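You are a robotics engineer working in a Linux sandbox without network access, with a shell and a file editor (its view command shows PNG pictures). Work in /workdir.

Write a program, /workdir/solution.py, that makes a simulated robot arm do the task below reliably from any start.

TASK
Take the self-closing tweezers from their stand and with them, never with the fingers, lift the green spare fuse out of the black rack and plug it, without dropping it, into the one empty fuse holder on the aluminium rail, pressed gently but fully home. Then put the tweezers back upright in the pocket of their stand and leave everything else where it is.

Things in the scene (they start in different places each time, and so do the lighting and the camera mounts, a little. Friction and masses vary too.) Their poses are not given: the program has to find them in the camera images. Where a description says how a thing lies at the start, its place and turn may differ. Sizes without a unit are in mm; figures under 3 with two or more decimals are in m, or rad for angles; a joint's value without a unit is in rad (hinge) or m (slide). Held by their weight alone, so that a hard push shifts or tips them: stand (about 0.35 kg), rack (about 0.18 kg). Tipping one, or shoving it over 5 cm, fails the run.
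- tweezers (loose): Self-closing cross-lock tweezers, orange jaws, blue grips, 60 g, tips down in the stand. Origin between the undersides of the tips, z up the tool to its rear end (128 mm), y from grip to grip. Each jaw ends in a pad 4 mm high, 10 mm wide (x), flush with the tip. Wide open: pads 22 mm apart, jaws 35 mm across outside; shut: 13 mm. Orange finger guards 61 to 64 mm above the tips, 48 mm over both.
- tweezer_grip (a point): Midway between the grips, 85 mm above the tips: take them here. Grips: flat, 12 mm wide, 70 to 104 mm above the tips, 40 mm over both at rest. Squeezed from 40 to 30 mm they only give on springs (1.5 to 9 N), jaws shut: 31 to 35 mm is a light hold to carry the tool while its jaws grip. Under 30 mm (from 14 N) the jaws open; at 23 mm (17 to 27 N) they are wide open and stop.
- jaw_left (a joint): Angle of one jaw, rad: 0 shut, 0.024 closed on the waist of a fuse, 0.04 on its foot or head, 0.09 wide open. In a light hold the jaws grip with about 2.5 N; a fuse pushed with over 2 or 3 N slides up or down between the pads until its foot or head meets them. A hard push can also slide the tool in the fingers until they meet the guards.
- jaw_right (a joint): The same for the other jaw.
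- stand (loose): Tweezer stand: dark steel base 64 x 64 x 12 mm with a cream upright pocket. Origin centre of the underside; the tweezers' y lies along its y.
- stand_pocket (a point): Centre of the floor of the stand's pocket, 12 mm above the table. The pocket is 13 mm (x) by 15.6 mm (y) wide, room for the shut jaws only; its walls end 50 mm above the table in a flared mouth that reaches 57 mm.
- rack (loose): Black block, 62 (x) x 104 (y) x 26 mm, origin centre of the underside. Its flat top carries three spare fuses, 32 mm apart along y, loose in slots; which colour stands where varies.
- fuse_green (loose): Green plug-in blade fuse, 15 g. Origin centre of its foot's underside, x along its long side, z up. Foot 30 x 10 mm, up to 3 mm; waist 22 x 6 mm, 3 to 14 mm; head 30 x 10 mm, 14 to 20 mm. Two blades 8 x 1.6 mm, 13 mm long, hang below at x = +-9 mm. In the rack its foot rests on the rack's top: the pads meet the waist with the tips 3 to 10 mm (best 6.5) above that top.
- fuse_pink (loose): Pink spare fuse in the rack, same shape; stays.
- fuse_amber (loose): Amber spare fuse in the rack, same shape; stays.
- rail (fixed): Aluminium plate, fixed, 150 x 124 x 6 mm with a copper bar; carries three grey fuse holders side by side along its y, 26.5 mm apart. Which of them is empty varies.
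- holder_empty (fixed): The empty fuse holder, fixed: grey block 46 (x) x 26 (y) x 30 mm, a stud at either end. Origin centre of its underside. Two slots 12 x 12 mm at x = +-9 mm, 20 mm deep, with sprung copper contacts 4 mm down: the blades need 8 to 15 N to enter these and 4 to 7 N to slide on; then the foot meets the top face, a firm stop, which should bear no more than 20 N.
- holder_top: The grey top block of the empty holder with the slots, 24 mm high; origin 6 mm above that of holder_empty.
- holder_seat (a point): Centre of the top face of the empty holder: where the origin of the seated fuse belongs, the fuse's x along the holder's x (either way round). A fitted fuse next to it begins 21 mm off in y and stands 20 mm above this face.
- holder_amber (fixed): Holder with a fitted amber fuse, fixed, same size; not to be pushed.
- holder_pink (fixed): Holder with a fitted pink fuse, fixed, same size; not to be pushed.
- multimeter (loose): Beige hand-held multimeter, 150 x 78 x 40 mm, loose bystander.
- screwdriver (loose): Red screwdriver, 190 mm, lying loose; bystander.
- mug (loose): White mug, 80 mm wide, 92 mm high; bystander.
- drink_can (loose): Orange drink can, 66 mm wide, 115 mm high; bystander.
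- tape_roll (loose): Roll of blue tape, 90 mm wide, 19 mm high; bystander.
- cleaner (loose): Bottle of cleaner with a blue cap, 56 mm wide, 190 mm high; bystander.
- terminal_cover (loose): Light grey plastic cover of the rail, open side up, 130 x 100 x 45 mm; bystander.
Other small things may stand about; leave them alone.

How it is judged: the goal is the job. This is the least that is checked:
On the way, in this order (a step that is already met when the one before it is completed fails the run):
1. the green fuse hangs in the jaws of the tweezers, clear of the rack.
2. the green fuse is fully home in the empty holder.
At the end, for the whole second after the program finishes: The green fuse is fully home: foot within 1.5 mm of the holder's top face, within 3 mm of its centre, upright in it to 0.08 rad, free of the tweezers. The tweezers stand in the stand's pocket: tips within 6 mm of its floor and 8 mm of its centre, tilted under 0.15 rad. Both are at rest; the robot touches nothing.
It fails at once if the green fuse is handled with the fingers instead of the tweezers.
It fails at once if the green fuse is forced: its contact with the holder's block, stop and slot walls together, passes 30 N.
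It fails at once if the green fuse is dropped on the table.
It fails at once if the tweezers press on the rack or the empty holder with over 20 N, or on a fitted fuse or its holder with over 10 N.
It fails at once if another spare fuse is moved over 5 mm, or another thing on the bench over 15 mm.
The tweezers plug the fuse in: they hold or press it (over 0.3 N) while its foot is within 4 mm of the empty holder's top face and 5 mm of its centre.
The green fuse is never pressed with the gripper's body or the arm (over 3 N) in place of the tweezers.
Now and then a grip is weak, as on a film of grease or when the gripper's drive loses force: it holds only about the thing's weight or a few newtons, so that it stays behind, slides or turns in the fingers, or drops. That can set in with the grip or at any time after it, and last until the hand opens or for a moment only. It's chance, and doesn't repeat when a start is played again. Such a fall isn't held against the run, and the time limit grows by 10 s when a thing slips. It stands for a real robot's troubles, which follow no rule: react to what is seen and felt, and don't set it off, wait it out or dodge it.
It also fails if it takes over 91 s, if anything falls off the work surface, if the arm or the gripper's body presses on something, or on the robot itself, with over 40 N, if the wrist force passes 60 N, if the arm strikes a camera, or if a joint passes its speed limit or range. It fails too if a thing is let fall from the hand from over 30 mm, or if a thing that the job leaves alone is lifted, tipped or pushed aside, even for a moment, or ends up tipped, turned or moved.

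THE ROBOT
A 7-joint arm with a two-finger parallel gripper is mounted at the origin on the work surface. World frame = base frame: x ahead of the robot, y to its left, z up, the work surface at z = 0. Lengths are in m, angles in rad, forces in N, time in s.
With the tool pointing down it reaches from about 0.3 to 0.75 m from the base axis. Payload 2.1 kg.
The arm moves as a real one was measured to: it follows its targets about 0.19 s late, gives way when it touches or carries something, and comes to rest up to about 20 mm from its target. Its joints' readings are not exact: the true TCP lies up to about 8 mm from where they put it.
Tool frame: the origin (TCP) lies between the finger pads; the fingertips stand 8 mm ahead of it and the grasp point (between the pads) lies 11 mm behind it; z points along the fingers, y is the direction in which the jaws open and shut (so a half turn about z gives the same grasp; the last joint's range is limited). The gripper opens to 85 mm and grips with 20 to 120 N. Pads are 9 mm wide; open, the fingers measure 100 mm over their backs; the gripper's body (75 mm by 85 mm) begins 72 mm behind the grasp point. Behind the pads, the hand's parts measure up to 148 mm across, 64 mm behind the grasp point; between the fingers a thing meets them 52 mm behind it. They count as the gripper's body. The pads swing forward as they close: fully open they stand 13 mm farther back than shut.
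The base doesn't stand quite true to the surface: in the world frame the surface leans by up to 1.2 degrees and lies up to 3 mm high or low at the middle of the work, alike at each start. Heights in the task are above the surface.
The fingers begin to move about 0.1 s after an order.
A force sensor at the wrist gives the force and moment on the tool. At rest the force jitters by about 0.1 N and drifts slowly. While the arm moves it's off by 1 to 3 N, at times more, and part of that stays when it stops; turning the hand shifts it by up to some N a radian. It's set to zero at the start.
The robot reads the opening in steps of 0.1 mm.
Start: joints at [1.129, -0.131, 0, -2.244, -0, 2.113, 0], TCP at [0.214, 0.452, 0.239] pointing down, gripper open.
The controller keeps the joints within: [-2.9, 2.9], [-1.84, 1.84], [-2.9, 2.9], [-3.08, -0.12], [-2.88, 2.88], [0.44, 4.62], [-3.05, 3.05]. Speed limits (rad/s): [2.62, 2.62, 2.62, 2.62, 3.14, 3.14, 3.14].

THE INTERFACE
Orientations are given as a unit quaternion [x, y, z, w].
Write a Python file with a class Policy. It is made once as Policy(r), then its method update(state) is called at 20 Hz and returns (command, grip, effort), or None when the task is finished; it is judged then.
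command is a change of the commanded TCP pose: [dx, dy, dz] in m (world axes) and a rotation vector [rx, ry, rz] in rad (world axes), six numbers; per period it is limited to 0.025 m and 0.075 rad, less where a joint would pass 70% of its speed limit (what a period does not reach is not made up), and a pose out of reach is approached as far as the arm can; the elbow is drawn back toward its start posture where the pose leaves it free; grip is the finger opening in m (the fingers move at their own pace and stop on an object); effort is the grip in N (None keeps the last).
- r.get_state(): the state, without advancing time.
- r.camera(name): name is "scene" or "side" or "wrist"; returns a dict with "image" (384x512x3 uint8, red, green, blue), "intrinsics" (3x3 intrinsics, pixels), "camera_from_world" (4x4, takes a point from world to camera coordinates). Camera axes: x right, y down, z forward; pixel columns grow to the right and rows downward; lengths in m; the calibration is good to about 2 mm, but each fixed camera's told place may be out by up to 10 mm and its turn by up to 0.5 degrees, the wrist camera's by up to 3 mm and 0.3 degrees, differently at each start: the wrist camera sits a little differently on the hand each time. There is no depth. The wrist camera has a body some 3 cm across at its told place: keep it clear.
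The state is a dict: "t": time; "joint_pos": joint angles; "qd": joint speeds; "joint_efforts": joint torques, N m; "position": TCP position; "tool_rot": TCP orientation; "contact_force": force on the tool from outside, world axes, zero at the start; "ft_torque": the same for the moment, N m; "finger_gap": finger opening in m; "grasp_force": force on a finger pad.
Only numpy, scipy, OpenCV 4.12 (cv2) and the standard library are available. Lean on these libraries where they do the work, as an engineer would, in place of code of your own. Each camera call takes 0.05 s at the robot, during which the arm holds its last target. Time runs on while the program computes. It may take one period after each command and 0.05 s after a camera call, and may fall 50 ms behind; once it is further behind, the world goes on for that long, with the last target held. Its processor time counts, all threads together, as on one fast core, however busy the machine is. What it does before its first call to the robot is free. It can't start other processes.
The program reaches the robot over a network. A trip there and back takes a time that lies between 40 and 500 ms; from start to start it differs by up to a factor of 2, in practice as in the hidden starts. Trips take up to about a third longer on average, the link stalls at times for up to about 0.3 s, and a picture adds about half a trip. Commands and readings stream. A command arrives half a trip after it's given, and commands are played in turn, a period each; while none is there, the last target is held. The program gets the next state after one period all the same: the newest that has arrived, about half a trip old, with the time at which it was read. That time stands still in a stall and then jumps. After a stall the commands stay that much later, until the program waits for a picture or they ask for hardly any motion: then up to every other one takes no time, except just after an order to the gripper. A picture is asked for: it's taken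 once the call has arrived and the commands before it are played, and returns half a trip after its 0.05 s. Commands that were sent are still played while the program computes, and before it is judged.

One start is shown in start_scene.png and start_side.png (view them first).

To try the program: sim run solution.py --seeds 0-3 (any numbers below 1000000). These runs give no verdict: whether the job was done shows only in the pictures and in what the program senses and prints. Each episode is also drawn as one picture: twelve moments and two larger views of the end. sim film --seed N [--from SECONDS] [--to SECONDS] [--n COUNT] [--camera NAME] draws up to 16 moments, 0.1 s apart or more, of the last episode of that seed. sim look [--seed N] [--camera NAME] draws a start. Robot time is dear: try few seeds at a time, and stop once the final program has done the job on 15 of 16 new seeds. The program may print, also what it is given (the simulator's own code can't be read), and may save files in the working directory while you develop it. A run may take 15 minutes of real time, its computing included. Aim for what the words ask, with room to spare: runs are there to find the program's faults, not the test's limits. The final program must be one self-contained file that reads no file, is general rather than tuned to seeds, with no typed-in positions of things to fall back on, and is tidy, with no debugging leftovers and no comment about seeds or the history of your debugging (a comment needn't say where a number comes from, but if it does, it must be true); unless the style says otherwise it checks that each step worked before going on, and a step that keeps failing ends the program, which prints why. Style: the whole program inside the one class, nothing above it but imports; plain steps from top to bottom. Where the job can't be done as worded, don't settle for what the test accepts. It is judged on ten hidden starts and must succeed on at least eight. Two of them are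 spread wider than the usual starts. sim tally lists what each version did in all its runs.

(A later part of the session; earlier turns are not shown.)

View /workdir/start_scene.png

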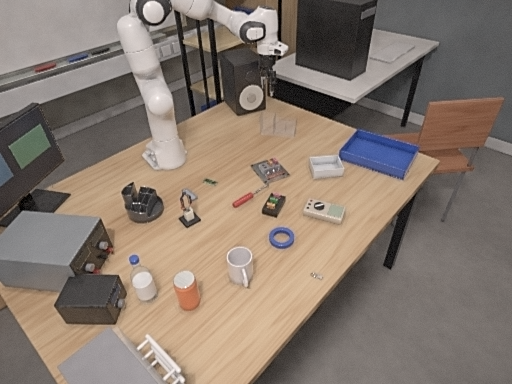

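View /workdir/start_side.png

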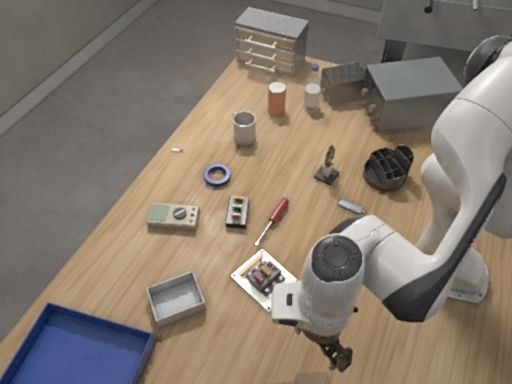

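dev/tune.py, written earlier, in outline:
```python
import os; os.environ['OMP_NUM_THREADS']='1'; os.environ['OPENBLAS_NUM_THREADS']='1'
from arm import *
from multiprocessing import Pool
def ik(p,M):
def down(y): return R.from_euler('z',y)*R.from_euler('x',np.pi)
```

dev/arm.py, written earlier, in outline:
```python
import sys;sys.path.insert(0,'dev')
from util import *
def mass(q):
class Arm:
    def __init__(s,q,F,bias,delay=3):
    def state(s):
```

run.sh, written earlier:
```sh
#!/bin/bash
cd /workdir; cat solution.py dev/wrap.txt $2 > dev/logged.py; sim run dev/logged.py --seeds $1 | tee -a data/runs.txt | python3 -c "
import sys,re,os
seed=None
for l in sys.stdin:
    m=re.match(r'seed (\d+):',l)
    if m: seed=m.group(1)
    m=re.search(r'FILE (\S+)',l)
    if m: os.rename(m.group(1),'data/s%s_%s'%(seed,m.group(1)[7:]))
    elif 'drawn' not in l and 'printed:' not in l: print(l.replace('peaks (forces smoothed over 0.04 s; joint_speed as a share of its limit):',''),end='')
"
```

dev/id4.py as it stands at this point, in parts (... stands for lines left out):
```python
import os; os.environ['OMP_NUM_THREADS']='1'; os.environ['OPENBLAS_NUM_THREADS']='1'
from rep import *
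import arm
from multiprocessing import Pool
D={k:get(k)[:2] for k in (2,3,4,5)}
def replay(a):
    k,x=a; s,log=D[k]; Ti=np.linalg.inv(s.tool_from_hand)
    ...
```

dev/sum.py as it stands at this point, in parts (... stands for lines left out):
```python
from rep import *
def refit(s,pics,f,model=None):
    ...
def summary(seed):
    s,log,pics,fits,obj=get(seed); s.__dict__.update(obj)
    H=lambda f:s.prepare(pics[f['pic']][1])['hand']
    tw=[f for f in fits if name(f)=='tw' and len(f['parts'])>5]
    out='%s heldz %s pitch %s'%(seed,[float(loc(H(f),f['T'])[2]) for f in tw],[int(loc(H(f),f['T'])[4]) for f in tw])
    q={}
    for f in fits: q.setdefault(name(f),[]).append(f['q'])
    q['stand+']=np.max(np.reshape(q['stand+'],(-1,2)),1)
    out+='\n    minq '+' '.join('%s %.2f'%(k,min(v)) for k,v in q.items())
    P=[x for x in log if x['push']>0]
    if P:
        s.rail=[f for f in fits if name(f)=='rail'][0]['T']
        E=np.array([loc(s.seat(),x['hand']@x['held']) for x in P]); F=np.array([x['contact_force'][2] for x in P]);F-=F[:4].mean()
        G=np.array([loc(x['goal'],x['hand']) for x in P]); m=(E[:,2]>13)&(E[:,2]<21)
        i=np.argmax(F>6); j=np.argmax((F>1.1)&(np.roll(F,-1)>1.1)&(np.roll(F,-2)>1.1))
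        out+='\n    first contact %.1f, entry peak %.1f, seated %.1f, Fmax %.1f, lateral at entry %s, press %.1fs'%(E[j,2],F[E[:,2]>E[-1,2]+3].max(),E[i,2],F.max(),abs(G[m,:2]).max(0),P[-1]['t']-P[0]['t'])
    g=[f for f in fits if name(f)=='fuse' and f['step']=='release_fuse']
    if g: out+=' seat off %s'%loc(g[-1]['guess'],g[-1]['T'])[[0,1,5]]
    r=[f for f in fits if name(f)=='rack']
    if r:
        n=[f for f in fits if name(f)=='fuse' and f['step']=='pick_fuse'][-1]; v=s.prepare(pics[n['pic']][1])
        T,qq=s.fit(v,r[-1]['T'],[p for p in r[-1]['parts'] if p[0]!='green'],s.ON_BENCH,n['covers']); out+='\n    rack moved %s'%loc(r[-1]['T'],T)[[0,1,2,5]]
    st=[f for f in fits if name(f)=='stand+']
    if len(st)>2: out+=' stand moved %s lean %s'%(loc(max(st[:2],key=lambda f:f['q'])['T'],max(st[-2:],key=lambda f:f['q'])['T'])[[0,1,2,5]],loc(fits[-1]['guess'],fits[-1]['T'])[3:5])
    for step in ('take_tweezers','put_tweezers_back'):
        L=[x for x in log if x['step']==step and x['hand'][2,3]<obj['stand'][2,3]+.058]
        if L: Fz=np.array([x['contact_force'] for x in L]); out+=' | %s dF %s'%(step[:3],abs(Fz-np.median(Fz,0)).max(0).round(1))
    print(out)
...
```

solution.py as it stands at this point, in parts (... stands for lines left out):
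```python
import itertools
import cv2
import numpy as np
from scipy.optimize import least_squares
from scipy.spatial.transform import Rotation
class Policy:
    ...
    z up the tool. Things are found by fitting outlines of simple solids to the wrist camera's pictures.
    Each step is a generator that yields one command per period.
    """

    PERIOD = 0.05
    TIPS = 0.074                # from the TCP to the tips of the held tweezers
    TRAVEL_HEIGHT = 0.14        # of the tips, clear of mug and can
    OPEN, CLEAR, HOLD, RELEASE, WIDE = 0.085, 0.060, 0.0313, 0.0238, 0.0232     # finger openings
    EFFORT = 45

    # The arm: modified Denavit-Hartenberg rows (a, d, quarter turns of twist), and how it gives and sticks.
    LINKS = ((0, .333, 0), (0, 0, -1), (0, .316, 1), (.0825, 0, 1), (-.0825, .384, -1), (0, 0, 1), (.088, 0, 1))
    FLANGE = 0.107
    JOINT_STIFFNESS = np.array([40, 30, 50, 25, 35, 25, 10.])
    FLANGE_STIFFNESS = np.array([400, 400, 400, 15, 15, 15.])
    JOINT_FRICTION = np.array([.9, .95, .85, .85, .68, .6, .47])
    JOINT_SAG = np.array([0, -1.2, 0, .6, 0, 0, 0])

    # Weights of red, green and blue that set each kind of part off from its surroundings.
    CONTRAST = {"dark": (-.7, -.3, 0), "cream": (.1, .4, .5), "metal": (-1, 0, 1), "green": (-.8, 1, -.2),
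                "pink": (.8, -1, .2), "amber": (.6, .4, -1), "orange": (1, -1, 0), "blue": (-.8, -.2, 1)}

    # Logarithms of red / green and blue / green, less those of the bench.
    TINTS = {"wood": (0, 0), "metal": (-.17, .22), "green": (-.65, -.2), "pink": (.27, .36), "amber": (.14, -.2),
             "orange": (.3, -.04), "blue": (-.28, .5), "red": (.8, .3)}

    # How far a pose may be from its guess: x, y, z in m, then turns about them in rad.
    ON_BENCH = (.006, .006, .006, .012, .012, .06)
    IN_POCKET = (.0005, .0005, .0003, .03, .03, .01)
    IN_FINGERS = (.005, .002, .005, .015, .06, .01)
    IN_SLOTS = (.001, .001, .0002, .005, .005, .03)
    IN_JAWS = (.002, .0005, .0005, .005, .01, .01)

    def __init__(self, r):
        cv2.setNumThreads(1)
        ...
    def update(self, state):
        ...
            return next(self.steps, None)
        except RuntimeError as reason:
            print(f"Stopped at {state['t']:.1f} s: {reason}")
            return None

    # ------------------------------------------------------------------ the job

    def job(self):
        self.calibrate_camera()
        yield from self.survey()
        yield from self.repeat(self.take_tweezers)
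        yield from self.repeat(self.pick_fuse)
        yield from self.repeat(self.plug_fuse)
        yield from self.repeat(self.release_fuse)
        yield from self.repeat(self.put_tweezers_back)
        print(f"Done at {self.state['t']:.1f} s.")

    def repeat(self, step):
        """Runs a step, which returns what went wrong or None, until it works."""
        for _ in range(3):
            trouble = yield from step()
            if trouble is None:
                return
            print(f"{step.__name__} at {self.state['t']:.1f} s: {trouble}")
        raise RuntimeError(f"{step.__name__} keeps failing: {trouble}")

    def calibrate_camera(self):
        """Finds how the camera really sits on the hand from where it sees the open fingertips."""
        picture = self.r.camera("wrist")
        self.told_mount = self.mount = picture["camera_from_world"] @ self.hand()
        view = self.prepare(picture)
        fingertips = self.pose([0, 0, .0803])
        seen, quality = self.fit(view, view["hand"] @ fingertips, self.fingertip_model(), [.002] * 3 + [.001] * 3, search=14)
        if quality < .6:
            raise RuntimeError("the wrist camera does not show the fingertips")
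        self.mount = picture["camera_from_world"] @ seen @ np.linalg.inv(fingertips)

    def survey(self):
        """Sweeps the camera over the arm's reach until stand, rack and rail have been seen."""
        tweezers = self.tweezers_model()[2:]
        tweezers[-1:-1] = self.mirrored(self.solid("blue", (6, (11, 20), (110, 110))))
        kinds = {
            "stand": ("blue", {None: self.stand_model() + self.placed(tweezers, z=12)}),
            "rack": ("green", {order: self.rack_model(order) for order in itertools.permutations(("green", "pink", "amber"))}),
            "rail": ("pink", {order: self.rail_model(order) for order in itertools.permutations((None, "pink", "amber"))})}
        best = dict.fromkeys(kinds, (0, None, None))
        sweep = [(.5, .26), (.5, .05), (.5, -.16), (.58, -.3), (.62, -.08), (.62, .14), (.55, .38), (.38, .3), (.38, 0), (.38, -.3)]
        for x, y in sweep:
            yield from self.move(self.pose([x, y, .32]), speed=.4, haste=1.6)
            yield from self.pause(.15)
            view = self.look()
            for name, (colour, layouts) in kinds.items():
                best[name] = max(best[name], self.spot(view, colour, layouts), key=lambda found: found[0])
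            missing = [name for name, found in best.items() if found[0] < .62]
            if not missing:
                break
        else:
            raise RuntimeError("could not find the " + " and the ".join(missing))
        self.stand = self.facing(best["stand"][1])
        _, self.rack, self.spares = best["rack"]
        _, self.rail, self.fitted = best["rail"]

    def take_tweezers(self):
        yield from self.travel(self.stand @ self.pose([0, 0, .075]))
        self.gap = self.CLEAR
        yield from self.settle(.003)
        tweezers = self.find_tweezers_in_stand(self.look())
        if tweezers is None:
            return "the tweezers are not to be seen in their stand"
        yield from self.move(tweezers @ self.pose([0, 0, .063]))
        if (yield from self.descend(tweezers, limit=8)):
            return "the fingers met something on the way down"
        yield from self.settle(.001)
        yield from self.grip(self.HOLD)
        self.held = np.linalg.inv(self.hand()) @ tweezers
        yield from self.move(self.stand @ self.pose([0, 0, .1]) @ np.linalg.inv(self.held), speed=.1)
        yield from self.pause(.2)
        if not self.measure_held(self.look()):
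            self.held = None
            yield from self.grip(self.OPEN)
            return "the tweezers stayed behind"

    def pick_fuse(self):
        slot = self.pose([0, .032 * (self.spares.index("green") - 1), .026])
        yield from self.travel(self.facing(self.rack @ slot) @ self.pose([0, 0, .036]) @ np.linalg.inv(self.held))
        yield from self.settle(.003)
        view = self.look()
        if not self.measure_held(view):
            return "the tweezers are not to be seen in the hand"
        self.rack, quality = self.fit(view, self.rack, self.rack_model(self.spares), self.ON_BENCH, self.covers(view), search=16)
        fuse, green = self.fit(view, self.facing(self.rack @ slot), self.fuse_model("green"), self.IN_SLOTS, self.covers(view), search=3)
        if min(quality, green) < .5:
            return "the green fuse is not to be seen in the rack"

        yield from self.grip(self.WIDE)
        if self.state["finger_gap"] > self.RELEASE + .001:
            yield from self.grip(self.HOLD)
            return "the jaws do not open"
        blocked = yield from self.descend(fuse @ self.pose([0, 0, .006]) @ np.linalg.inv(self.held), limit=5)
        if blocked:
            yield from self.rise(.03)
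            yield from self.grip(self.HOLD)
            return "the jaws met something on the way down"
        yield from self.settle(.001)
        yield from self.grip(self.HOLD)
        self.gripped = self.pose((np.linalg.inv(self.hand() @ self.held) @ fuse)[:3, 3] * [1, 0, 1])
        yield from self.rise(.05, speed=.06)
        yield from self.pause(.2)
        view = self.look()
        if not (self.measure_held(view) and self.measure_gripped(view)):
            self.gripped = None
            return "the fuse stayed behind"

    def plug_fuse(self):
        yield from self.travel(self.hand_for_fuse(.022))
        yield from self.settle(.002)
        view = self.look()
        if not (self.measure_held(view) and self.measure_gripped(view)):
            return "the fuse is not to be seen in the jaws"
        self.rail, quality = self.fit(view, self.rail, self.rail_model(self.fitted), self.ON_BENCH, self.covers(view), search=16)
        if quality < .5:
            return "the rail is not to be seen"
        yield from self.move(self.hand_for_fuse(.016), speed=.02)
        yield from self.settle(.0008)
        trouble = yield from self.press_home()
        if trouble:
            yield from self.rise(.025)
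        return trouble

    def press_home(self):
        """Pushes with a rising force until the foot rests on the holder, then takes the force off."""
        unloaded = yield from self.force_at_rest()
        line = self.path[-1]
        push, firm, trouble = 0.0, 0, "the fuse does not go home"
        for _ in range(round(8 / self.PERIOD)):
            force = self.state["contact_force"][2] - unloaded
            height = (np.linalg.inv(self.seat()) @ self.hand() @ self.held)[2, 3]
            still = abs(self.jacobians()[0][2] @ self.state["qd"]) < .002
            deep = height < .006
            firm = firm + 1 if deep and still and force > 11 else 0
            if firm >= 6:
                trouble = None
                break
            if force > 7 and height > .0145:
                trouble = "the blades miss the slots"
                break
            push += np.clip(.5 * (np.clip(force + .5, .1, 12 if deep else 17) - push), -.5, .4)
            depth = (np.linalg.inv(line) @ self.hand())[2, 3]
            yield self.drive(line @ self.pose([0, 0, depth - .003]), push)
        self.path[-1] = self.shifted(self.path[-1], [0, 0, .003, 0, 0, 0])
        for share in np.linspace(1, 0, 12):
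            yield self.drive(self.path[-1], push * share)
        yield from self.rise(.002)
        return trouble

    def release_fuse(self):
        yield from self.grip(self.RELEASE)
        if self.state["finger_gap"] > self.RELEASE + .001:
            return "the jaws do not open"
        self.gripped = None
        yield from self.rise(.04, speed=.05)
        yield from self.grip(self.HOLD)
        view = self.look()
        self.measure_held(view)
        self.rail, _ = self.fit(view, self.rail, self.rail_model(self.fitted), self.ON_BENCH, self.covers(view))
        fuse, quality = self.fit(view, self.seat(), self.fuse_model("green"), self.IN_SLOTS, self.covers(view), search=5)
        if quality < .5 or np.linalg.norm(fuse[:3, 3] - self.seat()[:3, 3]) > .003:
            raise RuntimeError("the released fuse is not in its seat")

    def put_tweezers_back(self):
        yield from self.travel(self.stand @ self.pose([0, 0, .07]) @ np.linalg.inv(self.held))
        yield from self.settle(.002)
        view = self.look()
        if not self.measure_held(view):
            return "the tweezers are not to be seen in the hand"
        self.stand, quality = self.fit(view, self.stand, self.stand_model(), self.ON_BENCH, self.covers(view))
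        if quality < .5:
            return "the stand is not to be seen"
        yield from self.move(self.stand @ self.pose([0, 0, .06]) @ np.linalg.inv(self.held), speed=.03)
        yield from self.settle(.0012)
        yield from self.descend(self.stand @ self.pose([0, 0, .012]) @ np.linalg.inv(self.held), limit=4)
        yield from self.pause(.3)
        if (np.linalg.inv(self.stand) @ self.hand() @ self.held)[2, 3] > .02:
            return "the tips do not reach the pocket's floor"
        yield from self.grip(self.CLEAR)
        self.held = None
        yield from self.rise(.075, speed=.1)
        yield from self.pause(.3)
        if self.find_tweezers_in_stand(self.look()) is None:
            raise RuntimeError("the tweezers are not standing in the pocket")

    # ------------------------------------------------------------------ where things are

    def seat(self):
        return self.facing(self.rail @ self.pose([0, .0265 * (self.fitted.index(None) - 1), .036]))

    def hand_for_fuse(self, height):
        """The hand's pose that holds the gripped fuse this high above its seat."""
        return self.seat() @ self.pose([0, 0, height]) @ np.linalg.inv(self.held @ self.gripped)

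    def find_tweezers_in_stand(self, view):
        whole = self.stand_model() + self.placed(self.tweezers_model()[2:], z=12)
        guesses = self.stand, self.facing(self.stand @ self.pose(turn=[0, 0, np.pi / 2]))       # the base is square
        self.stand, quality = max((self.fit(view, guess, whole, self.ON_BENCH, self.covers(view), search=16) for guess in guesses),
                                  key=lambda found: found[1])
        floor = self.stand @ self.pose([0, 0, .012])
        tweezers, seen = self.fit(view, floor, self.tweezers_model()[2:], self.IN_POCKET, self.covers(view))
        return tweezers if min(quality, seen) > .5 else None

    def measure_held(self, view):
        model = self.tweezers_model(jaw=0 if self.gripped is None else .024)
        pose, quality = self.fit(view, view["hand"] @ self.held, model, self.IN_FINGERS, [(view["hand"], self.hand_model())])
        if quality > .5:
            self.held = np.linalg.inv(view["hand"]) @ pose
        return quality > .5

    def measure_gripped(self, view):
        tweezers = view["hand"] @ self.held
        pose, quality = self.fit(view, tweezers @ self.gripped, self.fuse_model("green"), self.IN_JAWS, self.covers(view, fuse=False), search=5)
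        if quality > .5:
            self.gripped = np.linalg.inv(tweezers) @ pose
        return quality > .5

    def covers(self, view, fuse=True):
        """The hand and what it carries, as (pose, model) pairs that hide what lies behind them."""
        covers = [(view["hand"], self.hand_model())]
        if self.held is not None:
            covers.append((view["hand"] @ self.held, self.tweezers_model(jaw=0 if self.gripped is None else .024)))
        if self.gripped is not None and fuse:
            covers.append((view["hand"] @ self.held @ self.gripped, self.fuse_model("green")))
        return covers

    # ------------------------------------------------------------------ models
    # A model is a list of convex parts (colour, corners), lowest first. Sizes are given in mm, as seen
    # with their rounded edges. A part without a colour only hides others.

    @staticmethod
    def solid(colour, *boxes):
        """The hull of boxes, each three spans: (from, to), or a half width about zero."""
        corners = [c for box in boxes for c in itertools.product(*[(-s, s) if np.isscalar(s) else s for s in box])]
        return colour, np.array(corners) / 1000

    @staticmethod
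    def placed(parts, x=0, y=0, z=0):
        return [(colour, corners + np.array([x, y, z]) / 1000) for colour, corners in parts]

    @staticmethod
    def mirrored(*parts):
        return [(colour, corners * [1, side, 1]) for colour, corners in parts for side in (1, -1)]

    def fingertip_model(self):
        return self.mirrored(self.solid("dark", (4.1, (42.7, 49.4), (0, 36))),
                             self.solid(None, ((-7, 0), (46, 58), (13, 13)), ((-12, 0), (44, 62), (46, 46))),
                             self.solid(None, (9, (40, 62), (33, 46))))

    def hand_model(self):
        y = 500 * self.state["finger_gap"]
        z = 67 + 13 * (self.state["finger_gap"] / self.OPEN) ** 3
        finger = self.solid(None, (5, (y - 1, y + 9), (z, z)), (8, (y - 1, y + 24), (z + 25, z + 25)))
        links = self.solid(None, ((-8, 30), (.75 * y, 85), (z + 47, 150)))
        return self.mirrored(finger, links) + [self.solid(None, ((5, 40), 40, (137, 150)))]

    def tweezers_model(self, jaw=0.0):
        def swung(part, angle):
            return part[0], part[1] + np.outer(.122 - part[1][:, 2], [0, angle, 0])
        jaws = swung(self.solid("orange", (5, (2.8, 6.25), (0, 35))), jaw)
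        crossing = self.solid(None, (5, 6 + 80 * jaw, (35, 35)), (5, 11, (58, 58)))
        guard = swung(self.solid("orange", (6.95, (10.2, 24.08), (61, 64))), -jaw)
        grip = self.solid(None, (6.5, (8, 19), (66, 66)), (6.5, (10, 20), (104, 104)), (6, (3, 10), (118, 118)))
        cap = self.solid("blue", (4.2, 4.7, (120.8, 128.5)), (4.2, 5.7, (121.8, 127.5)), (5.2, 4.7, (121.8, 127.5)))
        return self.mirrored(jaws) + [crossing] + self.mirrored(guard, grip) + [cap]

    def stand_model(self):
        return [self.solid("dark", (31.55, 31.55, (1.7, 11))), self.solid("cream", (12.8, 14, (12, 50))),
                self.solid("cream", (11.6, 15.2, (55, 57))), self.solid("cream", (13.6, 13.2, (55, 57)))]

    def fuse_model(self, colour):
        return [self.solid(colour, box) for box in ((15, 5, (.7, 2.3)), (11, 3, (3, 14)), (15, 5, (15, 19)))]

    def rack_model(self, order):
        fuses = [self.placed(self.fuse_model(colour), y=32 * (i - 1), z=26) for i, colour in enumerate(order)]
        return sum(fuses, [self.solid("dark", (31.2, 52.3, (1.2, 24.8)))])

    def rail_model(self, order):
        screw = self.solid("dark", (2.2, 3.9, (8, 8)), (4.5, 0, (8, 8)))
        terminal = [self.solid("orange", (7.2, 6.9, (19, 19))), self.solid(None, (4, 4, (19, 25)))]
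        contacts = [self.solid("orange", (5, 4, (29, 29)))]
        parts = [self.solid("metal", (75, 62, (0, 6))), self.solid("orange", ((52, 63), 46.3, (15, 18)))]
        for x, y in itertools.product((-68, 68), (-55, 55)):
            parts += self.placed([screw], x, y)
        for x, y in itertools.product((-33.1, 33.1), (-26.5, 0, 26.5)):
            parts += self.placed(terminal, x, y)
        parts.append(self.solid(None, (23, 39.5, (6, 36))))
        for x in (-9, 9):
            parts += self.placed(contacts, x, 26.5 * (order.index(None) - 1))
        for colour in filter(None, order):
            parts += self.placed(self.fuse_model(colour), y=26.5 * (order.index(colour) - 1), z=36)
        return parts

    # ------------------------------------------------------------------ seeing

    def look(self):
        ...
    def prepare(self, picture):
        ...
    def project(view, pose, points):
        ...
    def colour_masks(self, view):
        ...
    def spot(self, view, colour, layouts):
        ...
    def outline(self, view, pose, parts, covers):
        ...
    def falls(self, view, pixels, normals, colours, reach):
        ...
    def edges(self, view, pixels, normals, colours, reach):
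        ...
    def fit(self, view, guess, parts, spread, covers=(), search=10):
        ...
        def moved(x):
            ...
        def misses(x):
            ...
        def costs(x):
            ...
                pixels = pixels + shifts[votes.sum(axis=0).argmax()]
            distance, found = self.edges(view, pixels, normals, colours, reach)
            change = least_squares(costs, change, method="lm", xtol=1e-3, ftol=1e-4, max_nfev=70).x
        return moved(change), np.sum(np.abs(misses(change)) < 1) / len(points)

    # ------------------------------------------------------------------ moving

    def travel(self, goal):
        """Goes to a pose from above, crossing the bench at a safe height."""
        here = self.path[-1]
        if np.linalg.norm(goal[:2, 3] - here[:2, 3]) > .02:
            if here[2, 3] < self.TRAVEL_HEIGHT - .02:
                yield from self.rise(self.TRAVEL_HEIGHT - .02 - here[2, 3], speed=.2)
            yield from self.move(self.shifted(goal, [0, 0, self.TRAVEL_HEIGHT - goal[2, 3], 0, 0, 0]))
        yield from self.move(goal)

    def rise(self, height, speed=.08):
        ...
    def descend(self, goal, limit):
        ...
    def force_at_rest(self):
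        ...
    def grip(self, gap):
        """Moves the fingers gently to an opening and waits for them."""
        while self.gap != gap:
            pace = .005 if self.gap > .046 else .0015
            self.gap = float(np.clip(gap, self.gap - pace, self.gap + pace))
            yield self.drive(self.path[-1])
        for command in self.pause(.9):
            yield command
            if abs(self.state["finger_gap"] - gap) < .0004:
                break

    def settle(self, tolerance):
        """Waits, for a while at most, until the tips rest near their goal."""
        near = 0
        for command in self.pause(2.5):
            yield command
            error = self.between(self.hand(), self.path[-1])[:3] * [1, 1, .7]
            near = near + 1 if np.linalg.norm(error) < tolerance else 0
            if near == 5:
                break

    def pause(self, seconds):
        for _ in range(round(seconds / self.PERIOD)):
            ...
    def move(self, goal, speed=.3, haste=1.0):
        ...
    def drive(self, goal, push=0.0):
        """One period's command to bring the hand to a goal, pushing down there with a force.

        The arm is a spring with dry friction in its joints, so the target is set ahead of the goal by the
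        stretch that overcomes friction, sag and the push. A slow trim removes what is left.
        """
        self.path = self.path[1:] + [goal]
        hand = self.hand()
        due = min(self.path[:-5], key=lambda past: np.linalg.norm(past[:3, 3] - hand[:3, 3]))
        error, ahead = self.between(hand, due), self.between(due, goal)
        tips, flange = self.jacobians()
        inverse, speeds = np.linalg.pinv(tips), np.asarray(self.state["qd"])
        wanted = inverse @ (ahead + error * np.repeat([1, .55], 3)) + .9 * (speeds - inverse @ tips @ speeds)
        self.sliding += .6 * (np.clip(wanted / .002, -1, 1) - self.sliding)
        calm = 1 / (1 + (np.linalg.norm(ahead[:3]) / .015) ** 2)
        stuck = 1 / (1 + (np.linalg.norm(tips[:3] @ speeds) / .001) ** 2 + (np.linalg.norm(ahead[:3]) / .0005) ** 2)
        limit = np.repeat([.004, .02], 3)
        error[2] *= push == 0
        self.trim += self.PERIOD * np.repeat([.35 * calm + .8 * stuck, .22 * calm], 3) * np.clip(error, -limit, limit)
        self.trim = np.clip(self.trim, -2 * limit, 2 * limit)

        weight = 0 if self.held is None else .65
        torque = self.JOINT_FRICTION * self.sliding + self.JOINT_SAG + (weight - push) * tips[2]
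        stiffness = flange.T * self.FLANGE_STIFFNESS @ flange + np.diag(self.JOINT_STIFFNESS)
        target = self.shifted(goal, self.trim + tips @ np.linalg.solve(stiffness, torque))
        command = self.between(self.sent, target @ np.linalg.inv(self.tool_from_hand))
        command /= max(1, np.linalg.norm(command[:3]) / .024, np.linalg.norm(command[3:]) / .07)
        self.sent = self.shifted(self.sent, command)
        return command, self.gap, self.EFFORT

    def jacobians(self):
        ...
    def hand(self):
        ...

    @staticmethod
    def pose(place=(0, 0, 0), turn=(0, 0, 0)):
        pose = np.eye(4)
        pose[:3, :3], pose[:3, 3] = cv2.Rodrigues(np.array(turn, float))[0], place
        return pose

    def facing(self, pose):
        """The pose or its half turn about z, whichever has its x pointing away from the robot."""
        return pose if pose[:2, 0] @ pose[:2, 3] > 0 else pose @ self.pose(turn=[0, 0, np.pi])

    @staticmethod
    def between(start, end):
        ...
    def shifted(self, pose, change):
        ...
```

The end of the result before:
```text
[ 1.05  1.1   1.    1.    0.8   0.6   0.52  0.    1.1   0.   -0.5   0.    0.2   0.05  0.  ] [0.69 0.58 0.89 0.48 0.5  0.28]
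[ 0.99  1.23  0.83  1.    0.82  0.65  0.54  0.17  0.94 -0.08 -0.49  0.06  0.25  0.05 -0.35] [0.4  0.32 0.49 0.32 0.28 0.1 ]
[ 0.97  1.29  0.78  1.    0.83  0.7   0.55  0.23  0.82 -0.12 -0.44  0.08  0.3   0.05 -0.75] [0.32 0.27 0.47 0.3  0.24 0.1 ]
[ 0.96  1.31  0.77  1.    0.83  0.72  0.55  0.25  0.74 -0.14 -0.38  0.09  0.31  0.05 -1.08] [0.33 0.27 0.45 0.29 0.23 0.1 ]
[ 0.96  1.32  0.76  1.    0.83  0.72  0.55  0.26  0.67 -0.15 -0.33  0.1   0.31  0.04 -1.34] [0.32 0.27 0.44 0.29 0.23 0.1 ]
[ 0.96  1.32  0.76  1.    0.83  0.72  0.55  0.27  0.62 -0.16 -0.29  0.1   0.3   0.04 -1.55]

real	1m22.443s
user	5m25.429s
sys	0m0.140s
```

```bash
cd /workdir; cat > dev/tune2.py <<'E'
import os; os.environ['OMP_NUM_THREADS']='1'; os.environ['OPENBLAS_NUM_THREADS']='1'
from tune import ik,down
from arm import *
from multiprocessing import Pool
src=open('solution.py').read()
for a,b in (("np.repeat([1, .55], 3)) + .9 *","np.repeat([1, X[0]], 3)) + X[1] *"),(".6 * (np.clip(wanted / .002","X[2] * (np.clip(wanted / X[3]"),("[.35 * calm + .8 * stuck, .22 * calm]","[X[4] * calm + X[5] * stuck, X[6] * calm]"),("self.JOINT_FRICTION * self.sliding + self.JOINT_SAG","X[7]*F0*self.sliding-B0")):
    assert a in src,a; src=src.replace(a,b)
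F0=np.array([.96,1.3,.78,1.,.83,.71,.55]);B0=np.array([.2,1.,-.1,-.52,.07,.26,.05])
ns=dict(F0=F0,B0=B0);exec(src,ns)
class Rb:
    def __init__(s,A): s.A=A
    def get_state(s): return s.A.state()
def trial(a):
    X,seed=a; ns['X']=X; g=np.random.default_rng(seed)
    p0=np.array([g.uniform(.42,.65),g.uniform(-.25,.1),.12]); p1=np.array([g.uniform(.42,.68),g.uniform(-.1,.33),.065]); y0,y1=g.uniform(-.6,.6,2)
    A=Arm(ik(p0+[0,0,.074],down(y0).as_matrix()),F0*g.uniform(.9,1.1,7),B0+g.normal(0,.08,7),g.integers(3,7)); s=ns['Policy'](Rb(A)); E={}
    def run(gen,key):
        for c in gen:
            A.step(c[0]); s.state=A.state(); E.setdefault(key,[]).append(s.between(s.hand(),s.path[-1])[:3]*1e3)
    T=s.pose(p1,[0,0,y1]); run(s.travel(T),'a'); run(s.settle(.002),'s')
    for k in range(5): A.step(np.zeros(6))
    s.state=A.state(); T=T@s.pose(np.r_[g.normal(0,.003,2),-.006],g.normal(0,.005,3)); run(s.move(T,.02),'a'); run(s.settle(.0008),'s')
    def press():
        for k in range(100):
            d=(np.linalg.inv(T)@s.hand())[2,3]
            if d<-.01: break
            yield s.drive(T@s.pose([0,0,d-.003]),.5)
    if seed%2: run(press(),'p')
    else: run(s.move(T@s.pose([0,0,-.03]),.045),'p'); E['p']=E['p'][10:]
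    s.path[-1]=s.path[-1].copy(); run(s.pause(1),'a'); run(s.rise(.04,.05),'r')
    n=lambda k:np.linalg.norm(np.array(E[k])[:,:2],axis=1)
    return [len(E['s'])*.05,n('p')[len(n('p'))//4:].max(),n('r').max(),len(E['p'])*.05]
lo=np.array([0,0,.1,.0007,0,0,0,.6]);hi=np.array([1.5,2,1,.006,1.5,3,1,1.05])
mu=np.array([.55,.9,.6,.002,.35,.8,.22,.85]);sd=(hi-lo)*.18;g=np.random.default_rng(0)
with Pool(4) as P:
  for it in range(6):
    Xs=np.clip(mu+sd*g.normal(size=(20,8)),lo,hi);Xs[0]=mu;C=[]
    for x in Xs:
        r=np.array(P.map(trial,[(x,s) for s in range(it*20,it*20+20)])); C.append(np.sqrt((r**2).mean(0))@[.25,1.5,.4,.1])
        if len(C)==1: print(x,r.mean(0).round(2),r.max(0).round(2),flush=True)
    b=Xs[np.argsort(C)[:5]];mu=b.mean(0);sd=.5*sd+.5*b.std(0)
print(mu,sd)
E
time python3 dev/tune2.py
```

```text
[0.55  0.9   0.6   0.002 0.35  0.8   0.22  0.85 ] [2.21 0.73 1.6  0.97] [3.45 1.66 2.8  1.85]
[0.5786 0.8162 0.706  0.002  0.4093 0.9482 0.2817 0.9535] [1.87 0.83 1.2  0.9 ] [3.7  1.96 2.32 1.7 ]
[0.7183 0.7951 0.8142 0.0023 0.5137 0.9416 0.2798 0.9955] [1.48 0.72 1.25 0.94] [3.2  1.66 2.07 1.8 ]
[0.5783 0.9399 0.8577 0.0021 0.4649 1.0291 0.3057 0.9808] [1.77 0.8  1.13 0.9 ] [3.35 1.88 2.4  1.75]
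[0.5992 0.8235 0.845  0.0019 0.7082 0.885  0.3366 0.9785] [1.47 0.71 1.25 0.96] [2.85 2.04 2.16 1.95]
[0.5485 0.9912 0.8638 0.0018 0.5856 0.9984 0.3152 0.9711] [1.54 0.75 1.17 0.94] [3.45 1.87 2.16 1.8 ]
[0.4956 0.9769 0.8518 0.0021 0.6163 0.807  0.2966 0.9707] [0.0526 0.1294 0.0601 0.0003 0.2564 0.3667 0.0673 0.0108]

real	4m13.056s
user	14m6.810s
sys	0m0.342s
```

```bash
cd /workdir; python3 - <<'E'
s=open('solution.py').read()
def rep(a,b):
    global s
    assert a in s,a
    s=s.replace(a,b)
rep("[.9, .95, .85, .85, .68, .6, .47]","[.89, 1.2, .73, .93, .77, .66, .51]")
rep("[0, -1.2, 0, .6, 0, 0, 0]","[-.2, -1, .1, .52, -.07, -.26, -.05]")
rep("self.sliding += .6 *","self.sliding += .8 *"); rep("[.35 * calm + .8 * stuck, .22 * calm]","[.5 * calm + .9 * stuck, .3 * calm]")
rep("np.clip(self.trim, -2 * limit, 2 * limit)","np.clip(self.trim, -4 * limit, 4 * limit)")
rep("OPEN, CLEAR, HOLD, RELEASE, WIDE = 0.085, 0.060, 0.0313, 0.0238, 0.0232     # finger openings","OPEN, CLEAR = 0.085, 0.060  # finger openings: full, and well clear of the guards\n    HOLD, SQUEEZE = 0.0313, 0.0234      # finger openings that carry the tool with its jaws shut, and open")
rep("(4.2, 4.7, (120.8, 128.5)), (4.2, 5.7, (121.8, 127.5)), (5.2, 4.7, (121.8, 127.5))","(4.15, 4.65, (120.8, 128.5)), (4.15, 5.65, (121.8, 127.5)), (5.15, 4.65, (121.8, 127.5))")
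rep("(10.2, 24.08)","(10.2, 24)")
rep("    IN_POCKET = (.0005, .0005, .0003, .03, .03, .01)","    STANDING = (.001, .001, .0005, .04, .04, .02)")
a=s.index("    def job(self):");b=s.index("    # ------------------------------------------------------------------ models")
s=s[:a]+'''    def job(self):
        self.calibrate_camera()
        yield from self.survey()
        yield from self.repeat(self.take_tweezers)
        yield from self.repeat(self.pick_fuse)
        yield from self.repeat(self.plug_fuse)
        yield from self.repeat(self.release_fuse)
        yield from self.repeat(self.put_tweezers_back)
        print(f"Done at {self.state['t']:.1f} s.")

    def repeat(self, step):
        """Runs a step, which returns what went wrong or None, until it works."""
        for _ in range(3):
            trouble = yield from step()
            if trouble is None:
                return
            print(f"{step.__name__} at {self.state['t']:.1f} s: {trouble}")
        raise RuntimeError(f"{step.__name__} keeps failing: {trouble}")

    def calibrate_camera(self):
        """Finds how the camera really sits on the hand from where it sees the open fingertips."""
        picture = self.r.camera("wrist")
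        self.told_mount = self.mount = picture["camera_from_world"] @ self.hand()
        view = self.prepare(picture)
        fingertips = self.pose([0, 0, .0803])
        seen, quality = self.fit(view, view["hand"] @ fingertips, self.fingertip_model(), [.002] * 3 + [.001] * 3, search=14)
        if quality > .6:
            self.mount = picture["camera_from_world"] @ seen @ np.linalg.inv(fingertips)
        else:
            print("The fingertips are not seen clearly: going on with the camera's told place.")

    def survey(self):
        """Sweeps the camera over the arm's reach until stand, rack and rail have been seen."""
        tweezers = self.tweezers_model(jaws=False)
        tweezers[-1:-1] = self.mirrored(self.solid("blue", (6, (11, 20), (110, 110))))      # the grips from above
        kinds = {       # the colour to start from, the least quality, and the possible layouts
            "stand": ("blue", .62, {None: self.stand_model() + self.placed(tweezers, z=12)}),
            "rack": ("green", .7, {order: self.rack_model(order) for order in itertools.permutations(("green", "pink", "amber"))}),
            "rail": ("pink", .6, {order: self.rail_model(order) for order in itertools.permutations((None, "pink", "amber"))})}
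        best = dict.fromkeys(kinds, (0, None, None))
        sweep = [(.5, .26), (.5, .05), (.5, -.16), (.56, -.32), (.62, -.08), (.62, .14), (.55, .38), (.38, .3), (.38, 0), (.38, -.3)]
        for x, y in sweep:
            yield from self.move(self.pose([x, y, .32]), speed=.4, haste=1.6)
            yield from self.pause(.15)
            view = self.look()
            for name, (colour, _, layouts) in kinds.items():
                best[name] = max(best[name], self.spot(view, colour, layouts), key=lambda found: found[0])
            missing = [name for name in kinds if best[name][0] < kinds[name][1]]
            if not missing:
                break
        else:
            raise RuntimeError("could not find the " + " and the ".join(missing))
        self.stand = self.facing(best["stand"][1])
        _, self.rack, self.spares = best["rack"]
        _, self.rail, self.fitted = best["rail"]

    def take_tweezers(self):
        self.gap = self.CLEAR
        yield from self.cross(self.stand)
        yield from self.move(self.above(self.stand, .075))
        yield from self.settle(.003)
        tweezers = self.find_tweezers_in_stand(self.look())
        if tweezers is None:
            return "the tweezers are not to be seen in their stand"
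        yield from self.move(self.above(tweezers, .063))
        yield from self.grasp(tweezers)
        yield from self.lift_off()
        yield from self.rise(.06, speed=.1)

    def pick_fuse(self):
        slot = self.pose([0, .032 * (self.spares.index("green") - 1), .026])
        view = yield from self.carry(self.above(self.facing(self.rack @ slot), .036))
        if self.has_slipped():
            yield from self.renew_grip()
            return "the tweezers have slipped in the fingers"
        self.rack, quality = self.fit(view, self.rack, self.rack_model(self.spares), self.ON_BENCH, self.covers(view), search=20)
        fuse, green = self.fit(view, self.facing(self.rack @ slot), self.fuse_model("green"), self.IN_SLOTS, self.covers(view), search=3)
        if quality < .5 or green < .4:
            return "the green fuse is not to be seen in the rack"

        yield from self.move(self.hand_for(self.above(fuse, .03)), speed=.03)
        if not (yield from self.grip(self.SQUEEZE)):
            yield from self.renew_grip()
            return "the jaws do not open"
        if (yield from self.descend(self.hand_for(self.above(fuse, .0063)), limit=4)):
            yield from self.rise(.04)
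            yield from self.grip(self.HOLD)
            return "the jaws met something on the way down"
        yield from self.settle(.001)
        yield from self.grip(self.HOLD)
        self.gripped = self.pose((np.linalg.inv(self.hand() @ self.held) @ fuse)[:3, 3] * [1, 0, 1])
        yield from self.lift_off()
        yield from self.rise(.04, speed=.07)
        yield from self.pause(.2)
        view = self.look()
        self.check_hold(view)
        if not self.measure_gripped(view):
            self.gripped = None
            return "the fuse stayed behind"

    def plug_fuse(self):
        view = yield from self.carry(self.above(self.seat(), .022) @ np.linalg.inv(self.gripped))
        if not self.measure_gripped(view):
            return "the fuse is not to be seen in the jaws"
        self.rail, quality = self.fit(view, self.rail, self.rail_model(self.fitted), self.ON_BENCH, self.covers(view), search=20)
        if quality < .5:
            return "the rail is not to be seen"
        yield from self.move(self.hand_for(self.above(self.seat(), .016) @ np.linalg.inv(self.gripped)), speed=.02)
        yield from self.settle(.0008)
        trouble = yield from self.press_home()
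        self.gripped[2, 3] = -.003      # the push has slid the fuse's foot up to the pads
        if trouble:
            yield from self.rise(.025, speed=.04)
        return trouble

    def press_home(self):
        """Leans on the fuse with a rising force until its foot rests on the holder, then takes the force off."""
        def height():       # of the tips over the seat: 3 mm when home, 12 at the contacts, 16 beside the slots
            return (np.linalg.inv(self.seat()) @ self.hand() @ self.held)[2, 3]

        unloaded = yield from self.force_at_rest()
        line, lead = self.path[-1], .003
        push, firm, trouble = 0.0, 0, "the fuse does not go home"
        for _ in range(round(12 / self.PERIOD)):
            force = self.state["contact_force"][2] - unloaded
            still = abs(self.jacobians()[0][2] @ self.state["qd"]) < .002
            firm = firm + 1 if still and force > 11 and height() < .0055 else 0
            if firm == 5:
                self.check_hold(self.look())        # the tool may have slid up in the fingers
                if height() < .0055:
                    trouble = None
                    break
            if force > 7 and height() > .0135:
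                trouble = "the blades miss the slots"
                break
            most = 11.5 if height() < .0055 else 17
            push += np.clip(.5 * (np.clip(force + .5, .1, most) - push), -.5, .4)
            depth = (np.linalg.inv(line) @ self.hand())[2, 3]
            yield self.drive(self.above(line, depth - lead), push)
        rest = self.above(self.path[-1], lead)
        for share in np.linspace(1, 0, 12):
            yield self.drive(rest, push * share)
        yield from self.pause(.2)
        return trouble

    def release_fuse(self):
        if not (yield from self.grip(self.SQUEEZE)):
            yield from self.regrasp(self.hand() @ self.held)        # they stand on the seated fuse meanwhile
            return "the jaws do not open"
        self.gripped = None
        yield from self.rise(.04, speed=.05)
        yield from self.pause(.2)
        yield from self.grip(self.HOLD)
        view = self.look()
        self.check_hold(view)
        self.rail, _ = self.fit(view, self.rail, self.rail_model(self.fitted), self.ON_BENCH, self.covers(view))
        fuse, quality = self.fit(view, self.seat(), self.fuse_model("green"), self.IN_SLOTS, self.covers(view), search=5)
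        if quality < .4 or np.linalg.norm(fuse[:3, 3] - self.seat()[:3, 3]) > .003:
            raise RuntimeError("the released fuse is not in its seat")

    def put_tweezers_back(self):
        view = yield from self.carry(self.above(self.stand, .07))
        self.stand, quality = self.fit(view, self.stand, self.stand_model(), self.ON_BENCH, self.covers(view), search=16)
        if quality < .5:
            return "the stand is not to be seen"
        yield from self.move(self.hand_for(self.above(self.stand, .061)), speed=.03)
        yield from self.settle(.0012)
        if (yield from self.descend(self.hand_for(self.above(self.stand, .012)), limit=4)):
            self.check_hold(self.look(), jaws=False)
            if (np.linalg.inv(self.stand) @ self.hand() @ self.held)[2, 3] > .02:
                return "the tips do not reach the pocket's floor"
        yield from self.grip(self.CLEAR)
        self.held = None
        yield from self.move(self.above(self.stand, .085), speed=.1)
        yield from self.pause(.3)
        if self.find_tweezers_in_stand(self.look()) is None:
            raise RuntimeError("the tweezers are not standing in the pocket")

    # ------------------------------------------------------------------ holding the tweezers

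    def grasp(self, tweezers):
        """Takes the standing tweezers by their grips, with the open fingers above or around them."""
        if (yield from self.descend(tweezers, limit=8)):
            raise RuntimeError("the fingers met something on the way down to the grips")
        yield from self.settle(.001)
        yield from self.grip(self.HOLD)
        self.held = np.linalg.inv(self.hand()) @ tweezers

    def regrasp(self, standing):
        """Lets go of the tweezers where they stand, looks at them and takes them anew."""
        yield from self.grip(self.CLEAR)
        self.held = None
        view = self.look()
        tweezers, quality = self.fit(view, standing, self.tweezers_model(jaws=False), self.STANDING, self.covers(view), search=25)
        if quality < .5:
            raise RuntimeError("the tweezers are not standing where they were let go")
        yield from self.grasp(tweezers)

    def lift_off(self):
        """Tries the grip with a small lift, from which the tweezers can still be set down and taken anew."""
        for _ in range(3):
            start, standing = self.path[-1], self.hand() @ self.held
            yield from self.rise(.01)
            yield from self.pause(.35)
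            view = self.look()
            before = self.held[2, 3]
            if self.measure_held(view, jaws=False) and self.held[2, 3] > before - .004 and not self.has_slipped():
                return
            print(f"The grip is weak at {self.state['t']:.1f} s: taking the tweezers anew.")
            yield from self.descend(start, limit=4)
            yield from self.regrasp(standing)
        raise RuntimeError("the tweezers keep slipping in the fingers")

    def renew_grip(self):
        """Stands the empty tweezers in their pocket and takes them anew."""
        self.gap = self.HOLD
        yield from self.repeat(self.put_tweezers_back)
        yield from self.repeat(self.take_tweezers)

    def carry(self, goal):
        """Brings the tweezers to a pose from above, checking the hold before going down. Returns the view there."""
        yield from self.cross(self.hand_for(goal))
        self.check_hold(self.look())
        yield from self.move(self.hand_for(goal))
        yield from self.settle(.003)
        view = self.look()
        self.check_hold(view)
        return view

    def hand_for(self, tweezers):
        return tweezers @ np.linalg.inv(self.held)

    def has_slipped(self):
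        """Whether the tweezers have slid or turned in the fingers, or have pushed them apart."""
        return self.held[2, 3] < -.009 or abs(self.held[0, 2]) > .1 or self.state["finger_gap"] > self.HOLD + .002

    def check_hold(self, view, jaws=True):
        if not self.measure_held(view, jaws):
            raise RuntimeError("the tweezers are no longer in the hand")

    def measure_held(self, view, jaws=True):
        """Updates where the tweezers are in the hand, searching wider if they have moved. Returns whether they are there."""
        def fit(guess):
            return self.fit(view, view["hand"] @ guess, self.tweezers_model(jaws), self.IN_FINGERS, [(view["hand"], self.hand_model())], search=14)

        pose, quality = fit(self.held)
        if quality < .72:
            guesses = [self.pose([0, 0, .085], [0, turn, 0]) @ self.pose([0, 0, slide - .085])
                       for slide in (.002, -.006, -.014, -.022, -.03) for turn in (0, -.15, .15, -.3, .3)]
            pose, quality = max([(pose, quality)] + [fit(guess) for guess in guesses], key=lambda found: found[1])
        if quality > .5:
            self.held = np.linalg.inv(view["hand"]) @ pose
        return quality > .5

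    # ------------------------------------------------------------------ where things are

    def seat(self):
        return self.facing(self.rail @ self.pose([0, .0265 * (self.fitted.index(None) - 1), .036]))

    def find_tweezers_in_stand(self, view):
        """Updates the stand's pose and returns that of the tweezers in it, or None if they are not there."""
        tweezers = self.tweezers_model(jaws=False)
        whole = self.stand_model() + self.placed(tweezers, z=12)
        guesses = self.stand, self.facing(self.stand @ self.pose(turn=[0, 0, np.pi / 2]))       # the base is square
        stand, quality = max((self.fit(view, guess, whole, self.ON_BENCH, self.covers(view), search=20) for guess in guesses),
                             key=lambda found: found[1])
        pose, seen = self.fit(view, self.above(stand, .012), tweezers, self.STANDING, self.covers(view), search=16)
        if min(quality, seen) < .5:
            return None
        self.stand = stand
        return pose

    def measure_gripped(self, view):
        """Updates where the green fuse is in the jaws. Returns whether it is there."""
        tweezers = view["hand"] @ self.held
        pose, quality = self.fit(view, tweezers @ self.gripped, self.fuse_model("green"), self.IN_JAWS, self.covers(view)[:2], search=5)
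        if quality > .45:
            self.gripped = np.linalg.inv(tweezers) @ pose
        return quality > .45

    def covers(self, view):
        """The hand, the tweezers in it and the fuse in them, as (pose, model) pairs that hide what lies behind."""
        covers = [(view["hand"], self.hand_model())]
        if self.held is not None:
            covers.append((view["hand"] @ self.held, self.tweezers_model()))
            if self.gripped is not None:
                covers.append((view["hand"] @ self.held @ self.gripped, self.fuse_model("green")))
        return covers

'''+s[b:]
a=s.index("    def tweezers_model(");b=s.index("    def stand_model")
s=s[:a]+'''    def tweezers_model(self, jaws=True):
        """The tweezers, shut or closed on the gripped fuse; without their jaws for when those may be hidden."""
        def swung(part, way):
            return part[0], part[1] + np.outer(.122 - part[1][:, 2], [0, way * angle, 0])

        angle = 0 if self.gripped is None else .024
        jaw = swung(self.solid("orange", (5, (2.8, 6.25), (0, 35))), 1)
        crossing = self.solid(None, (5, 6 + 80 * angle, (35, 35)), (5, 11, (58, 58)))
        guard = swung(self.solid("orange", (6.95, (10.2, 24), (61, 64))), -1)
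        grip = self.solid(None, (6.5, (8, 19), (66, 66)), (6.5, (10, 20), (104, 104)), (6, (3, 10), (118, 118)))
        cap = self.solid("blue", (4.15, 4.65, (120.8, 128.5)), (4.15, 5.65, (121.8, 127.5)), (5.15, 4.65, (121.8, 127.5)))
        return (self.mirrored(jaw) if jaws else []) + [crossing] + self.mirrored(guard, grip) + [cap]

'''+s[b:]
a=s.index("    def travel(");b=s.index("    def rise(")
s=s[:a]+'''    def cross(self, goal):
        """Crosses the bench at a safe height to a place above a goal, unless the hand is above it already."""
        here = self.path[-1]
        if np.linalg.norm(goal[:2, 3] - here[:2, 3]) > .02:
            if here[2, 3] < self.TRAVEL_HEIGHT - .02:
                yield from self.rise(self.TRAVEL_HEIGHT - .02 - here[2, 3], speed=.2)
            yield from self.move(self.shifted(goal, [0, 0, self.TRAVEL_HEIGHT - goal[2, 3], 0, 0, 0]))

'''+s[b:]
rep('''        """Moves the fingers gently to an opening and waits for them."""''','''        """Moves the fingers gently to an opening. Returns whether they got there."""''')
rep('''            if abs(self.state["finger_gap"] - gap) < .0004:
                break
''','''            if abs(self.state["finger_gap"] - gap) < .0006:
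                return True
        return False
''')
rep('''            if near == 5:
                break
''','''            if near == 5:
                return
        if np.linalg.norm(error) > .008:
            raise RuntimeError("the arm does not reach its goal")
''')
rep('''    def facing(self''','''    def above(self, pose, height):
        return pose @ self.pose([0, 0, height])

    def facing(self''')
open('solution.py','w').write(s)
s=open('dev/sum.py').read()
s=s.replace("len(f['parts'])>5]","f['spread']==s.IN_FINGERS]")
open('dev/sum.py','w').write(s)
E
dev/run.sh 6-13; python3 dev/sum.py 6 7 8 9 10 11 12 13
```

```text
seed 6: ran (56.02 s, 0.38 s of it while the program computed)
   {'wrist_N': 11.98, 'joint_speed': 0.27}
    Done at 54.2 s.
seed 7: ran (53.11 s, 0.68 s of it while the program computed)
   {'wrist_N': 7.53, 'joint_speed': 0.25}
    plug_fuse at 37.9 s: the blades miss the slots
    plug_fuse at 44.4 s: the blades miss the slots
    plug_fuse at 51.6 s: the blades miss the slots
    Stopped at 51.6 s: plug_fuse keeps failing: the blades miss the slots
seed 8: ran (54.56 s, 0.36 s of it while the program computed)
   {'wrist_N': 12.4, 'joint_speed': 0.27}
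    Done at 52.9 s.
seed 9: ran (54.17 s, 0.45 s of it while the program computed)
   {'wrist_N': 12.2, 'joint_speed': 0.31}
    Done at 52.5 s.
seed 10: ran (54.01 s, 0.47 s of it while the program computed)
   {'wrist_N': 12.74, 'joint_speed': 0.24}
    Done at 52.2 s.
seed 11: ran (52.93 s, 0.35 s of it while the program computed)
   {'wrist_N': 12.77, 'joint_speed': 0.24}
    Done at 51.3 s.
seed 12: ran (54.13 s, 0.86 s of it while the program computed)
   {'wrist_N': 12.4, 'joint_speed': 0.31}
    Done at 52.5 s.
seed 13: ran (50.29 s, 0.33 s of it while the program computed)
   {'wrist_N': 12.2, 'joint_speed': 0.24}
    Done at 48.8 s.
8 run
6 heldz [-0.6, -0.6, -0.8, -0.2, -0.9, -0.6, -0.5, -0.3, -0.5, -0.5, -0.6] pitch [-5, -11, -3, -1, 3, 0, 0, 6, -5, -11, -4]
    minq fing 0.97 stand+ 0.93 tw 0.88 rack 0.92 fuse 0.87 rail 0.84 stand 0.95
    first contact 15.1, entry peak 3.6, seated 4.0, Fmax 12.5, lateral at entry [0.7 1.3], press 6.0s seat off [ 1.  -0.  -3.5]
    rack moved [-0.2  0.6 -0.6 -0. ] stand moved [ 0.2  0.2 -0.2  2.1] lean [-4.5  2.9] | tak dF [1.  0.5 1.8] | put dF [1.2 1.1 3. ]
7 heldz [-1.0, -1.4, -0.9, -0.4, -0.1, -0.6, -0.5, 0.6, 1.0, 5.7, 8.7, -0.4, -3.7, -0.2, -1.4, 6.7, -9.8, -11.1, 0.0, -8.2, -13.2, -16.9, -18.1, -16.8, -15.0, -12.9, -24.8, -28.9, -29.6, -25.2, -24.2, -0.5, -0.4, -0.3, -0.1, -0.4] pitch [-4, -1, 4, 3, -3, -1, -1, -113, 136, -300, 281, -23, -130, 114, -312, 249, -20, -175, 66, -304, 332, -12, -120, 126, -301, 297, -7, -147, 114, -300, 264, -4, -2, -5, -8, -5]
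    minq fing 1.00 stand+ 0.91 tw 0.00 rack 0.89 fuse 0.52 rail 0.83
    first contact 19.8, entry peak 1.4, seated 15.3, Fmax 8.4, lateral at entry [1.1 0.9], press 16.7s
    rack moved [-0.1  0.3  0.3  0.8] | tak dF [1.  0.9 2.9]
8 heldz [0.0, -0.9, -0.4, 0.4, 0.4, 0.3, 0.3, 0.7, -0.7, 0.4, 0.7] pitch [-6, -3, -5, -4, -4, 0, -3, 8, 8, 0, 0]
    minq fing 0.99 stand+ 0.90 tw 0.85 rack 0.87 fuse 0.73 rail 0.84 stand 0.88
    first contact 14.9, entry peak 3.3, seated 4.0, Fmax 13.1, lateral at entry [1.2 0.3], press 4.9s seat off [-0.8 -0.5 -8.6]
    rack moved [ 0.1 -0.1  0.2 -0. ] stand moved [0.1 0.3 0.2 6.9] lean [3.4 8.4] | tak dF [1.2 1.  2.2] | put dF [1.1 1.5 4.1]
9 heldz [-0.4, -0.6, -0.5, 0.1, -0.2, 0.8, 0.2, -0.2, -0.5, -0.5, -0.4] pitch [-5, -5, 1, 1, 0, -3, 0, 14, 0, -5, -5]
    minq fing 0.99 stand+ 0.79 tw 0.78 rack 0.81 fuse 0.72 rail 0.79 stand 0.90
    first contact 14.9, entry peak 3.7, seated 4.2, Fmax 13.2, lateral at entry [0.8 0.5], press 5.0s seat off [ 0.8 -0.4 -4.7]
    rack moved [ 0.2 -0.4  0.   0. ] stand moved [-0.3  0.3  1.1  8.6] lean [-8.9  9. ] | tak dF [0.8 1.2 3.2] | put dF [1.3 1.1 0.8]
10 heldz [-0.6, -0.7, -0.6, -0.2, 0.0, -1.4, -1.7, -0.1, -1.4, -0.8, -0.8] pitch [-3, -4, -4, -2, -4, 3, 2, 14, -3, -5, -4]
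    minq fing 1.00 stand+ 0.91 tw 0.86 rack 0.85 fuse 0.72 rail 0.76 stand 0.88
    first contact 12.7, entry peak 3.9, seated 1.8, Fmax 13.4, lateral at entry [0.6 0.6], press 5.2s seat off [-1.2 -0.3  2.7]
    rack moved [ 0.3 -0.4 -0.1 -2. ] stand moved [-0.2  0.1  0.2  2.4] lean [0.2 7.2] | tak dF [1.1 1.  2.3] | put dF [1.  1.3 1.3]
11 heldz [-0.1, -0.3, -0.1, -0.1, -0.0, -0.8, -0.4, 0.6, -0.9, -0.5, -0.9] pitch [-6, -3, -4, -2, -1, -1, -2, 8, -3, -5, -2]
    minq fing 0.96 stand+ 0.93 tw 0.81 rack 0.89 fuse 0.76 rail 0.80 stand 0.98
    first contact 12.6, entry peak 3.9, seated 2.4, Fmax 13.4, lateral at entry [1.3 0.8], press 4.8s seat off [ 0.5 -0.3 -8.3]
    rack moved [-0.2  0.3  0.2  2.7] stand moved [-0.2  0.2  0.6  4.1] lean [4.  5.9] | tak dF [0.9 2.  2.1] | put dF [0.8 1.  1.4]
12 heldz [-0.7, -0.7, -0.8, 0.5, 0.1, -0.3, -0.1, 0.4, -0.9, -0.7, -0.8, -0.9, 1.9, -1.8, 8.2, 8.3, -0.9, -1.8, 1.5, -2.6, 4.8, -1.7, -8.7, 0.4, -9.3, -10.8, -19.2, -18.7, -18.0, -16.8, -14.8, -26.0, -28.5, -25.8, -27.5, -23.1] pitch [-3, -1, 2, -1, -1, 1, -3, 8, -2, -1, 1, 9, -167, 78, -359, 270, 0, -130, 144, -280, 223, 11, -142, 111, -292, 323, 21, -170, 156, -268, 280, 48, -132, 86, -290, 282]
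    minq fing 0.87 stand+ 0.87 tw 0.02 rack 0.92 fuse 0.73 rail 0.79 stand 0.94
    first contact 14.2, entry peak 3.9, seated 3.0, Fmax 13.4, lateral at entry [1.1 0.9], press 6.2s seat off [-0.1 -0.2 -3.3]
    rack moved [ 0.2 -0.4 -0.2  2.6] stand moved [-0.1 -0.1 -0.5 -6.8] lean [-5.3 -3.7] | tak dF [0.7 1.4 2.4] | put dF [1.1 1.  1.2]
13 heldz [-0.9, -0.4, -0.3, -0.4, -0.6, -0.4, -0.6, 0.2, -1.0, -1.3, -0.8] pitch [0, -8, -8, 2, -3, -3, -2, 7, -6, -4, -5]
    minq fing 1.00 stand+ 0.92 tw 0.75 rack 0.81 fuse 0.72 rail 0.80 stand 0.88
    first contact 11.6, entry peak 3.6, seated 3.9, Fmax 13.0, lateral at entry [0.4 1. ], press 4.1s seat off [ -0.9  -0.5 -11.5]
    rack moved [-0.  -0.3 -0.5 -4.4] stand moved [-0.2  0.   0.2  2. ] lean [0.2 7.7] | tak dF [0.9 0.8 2. ] | put dF [1.2 1.2 0.9]
```

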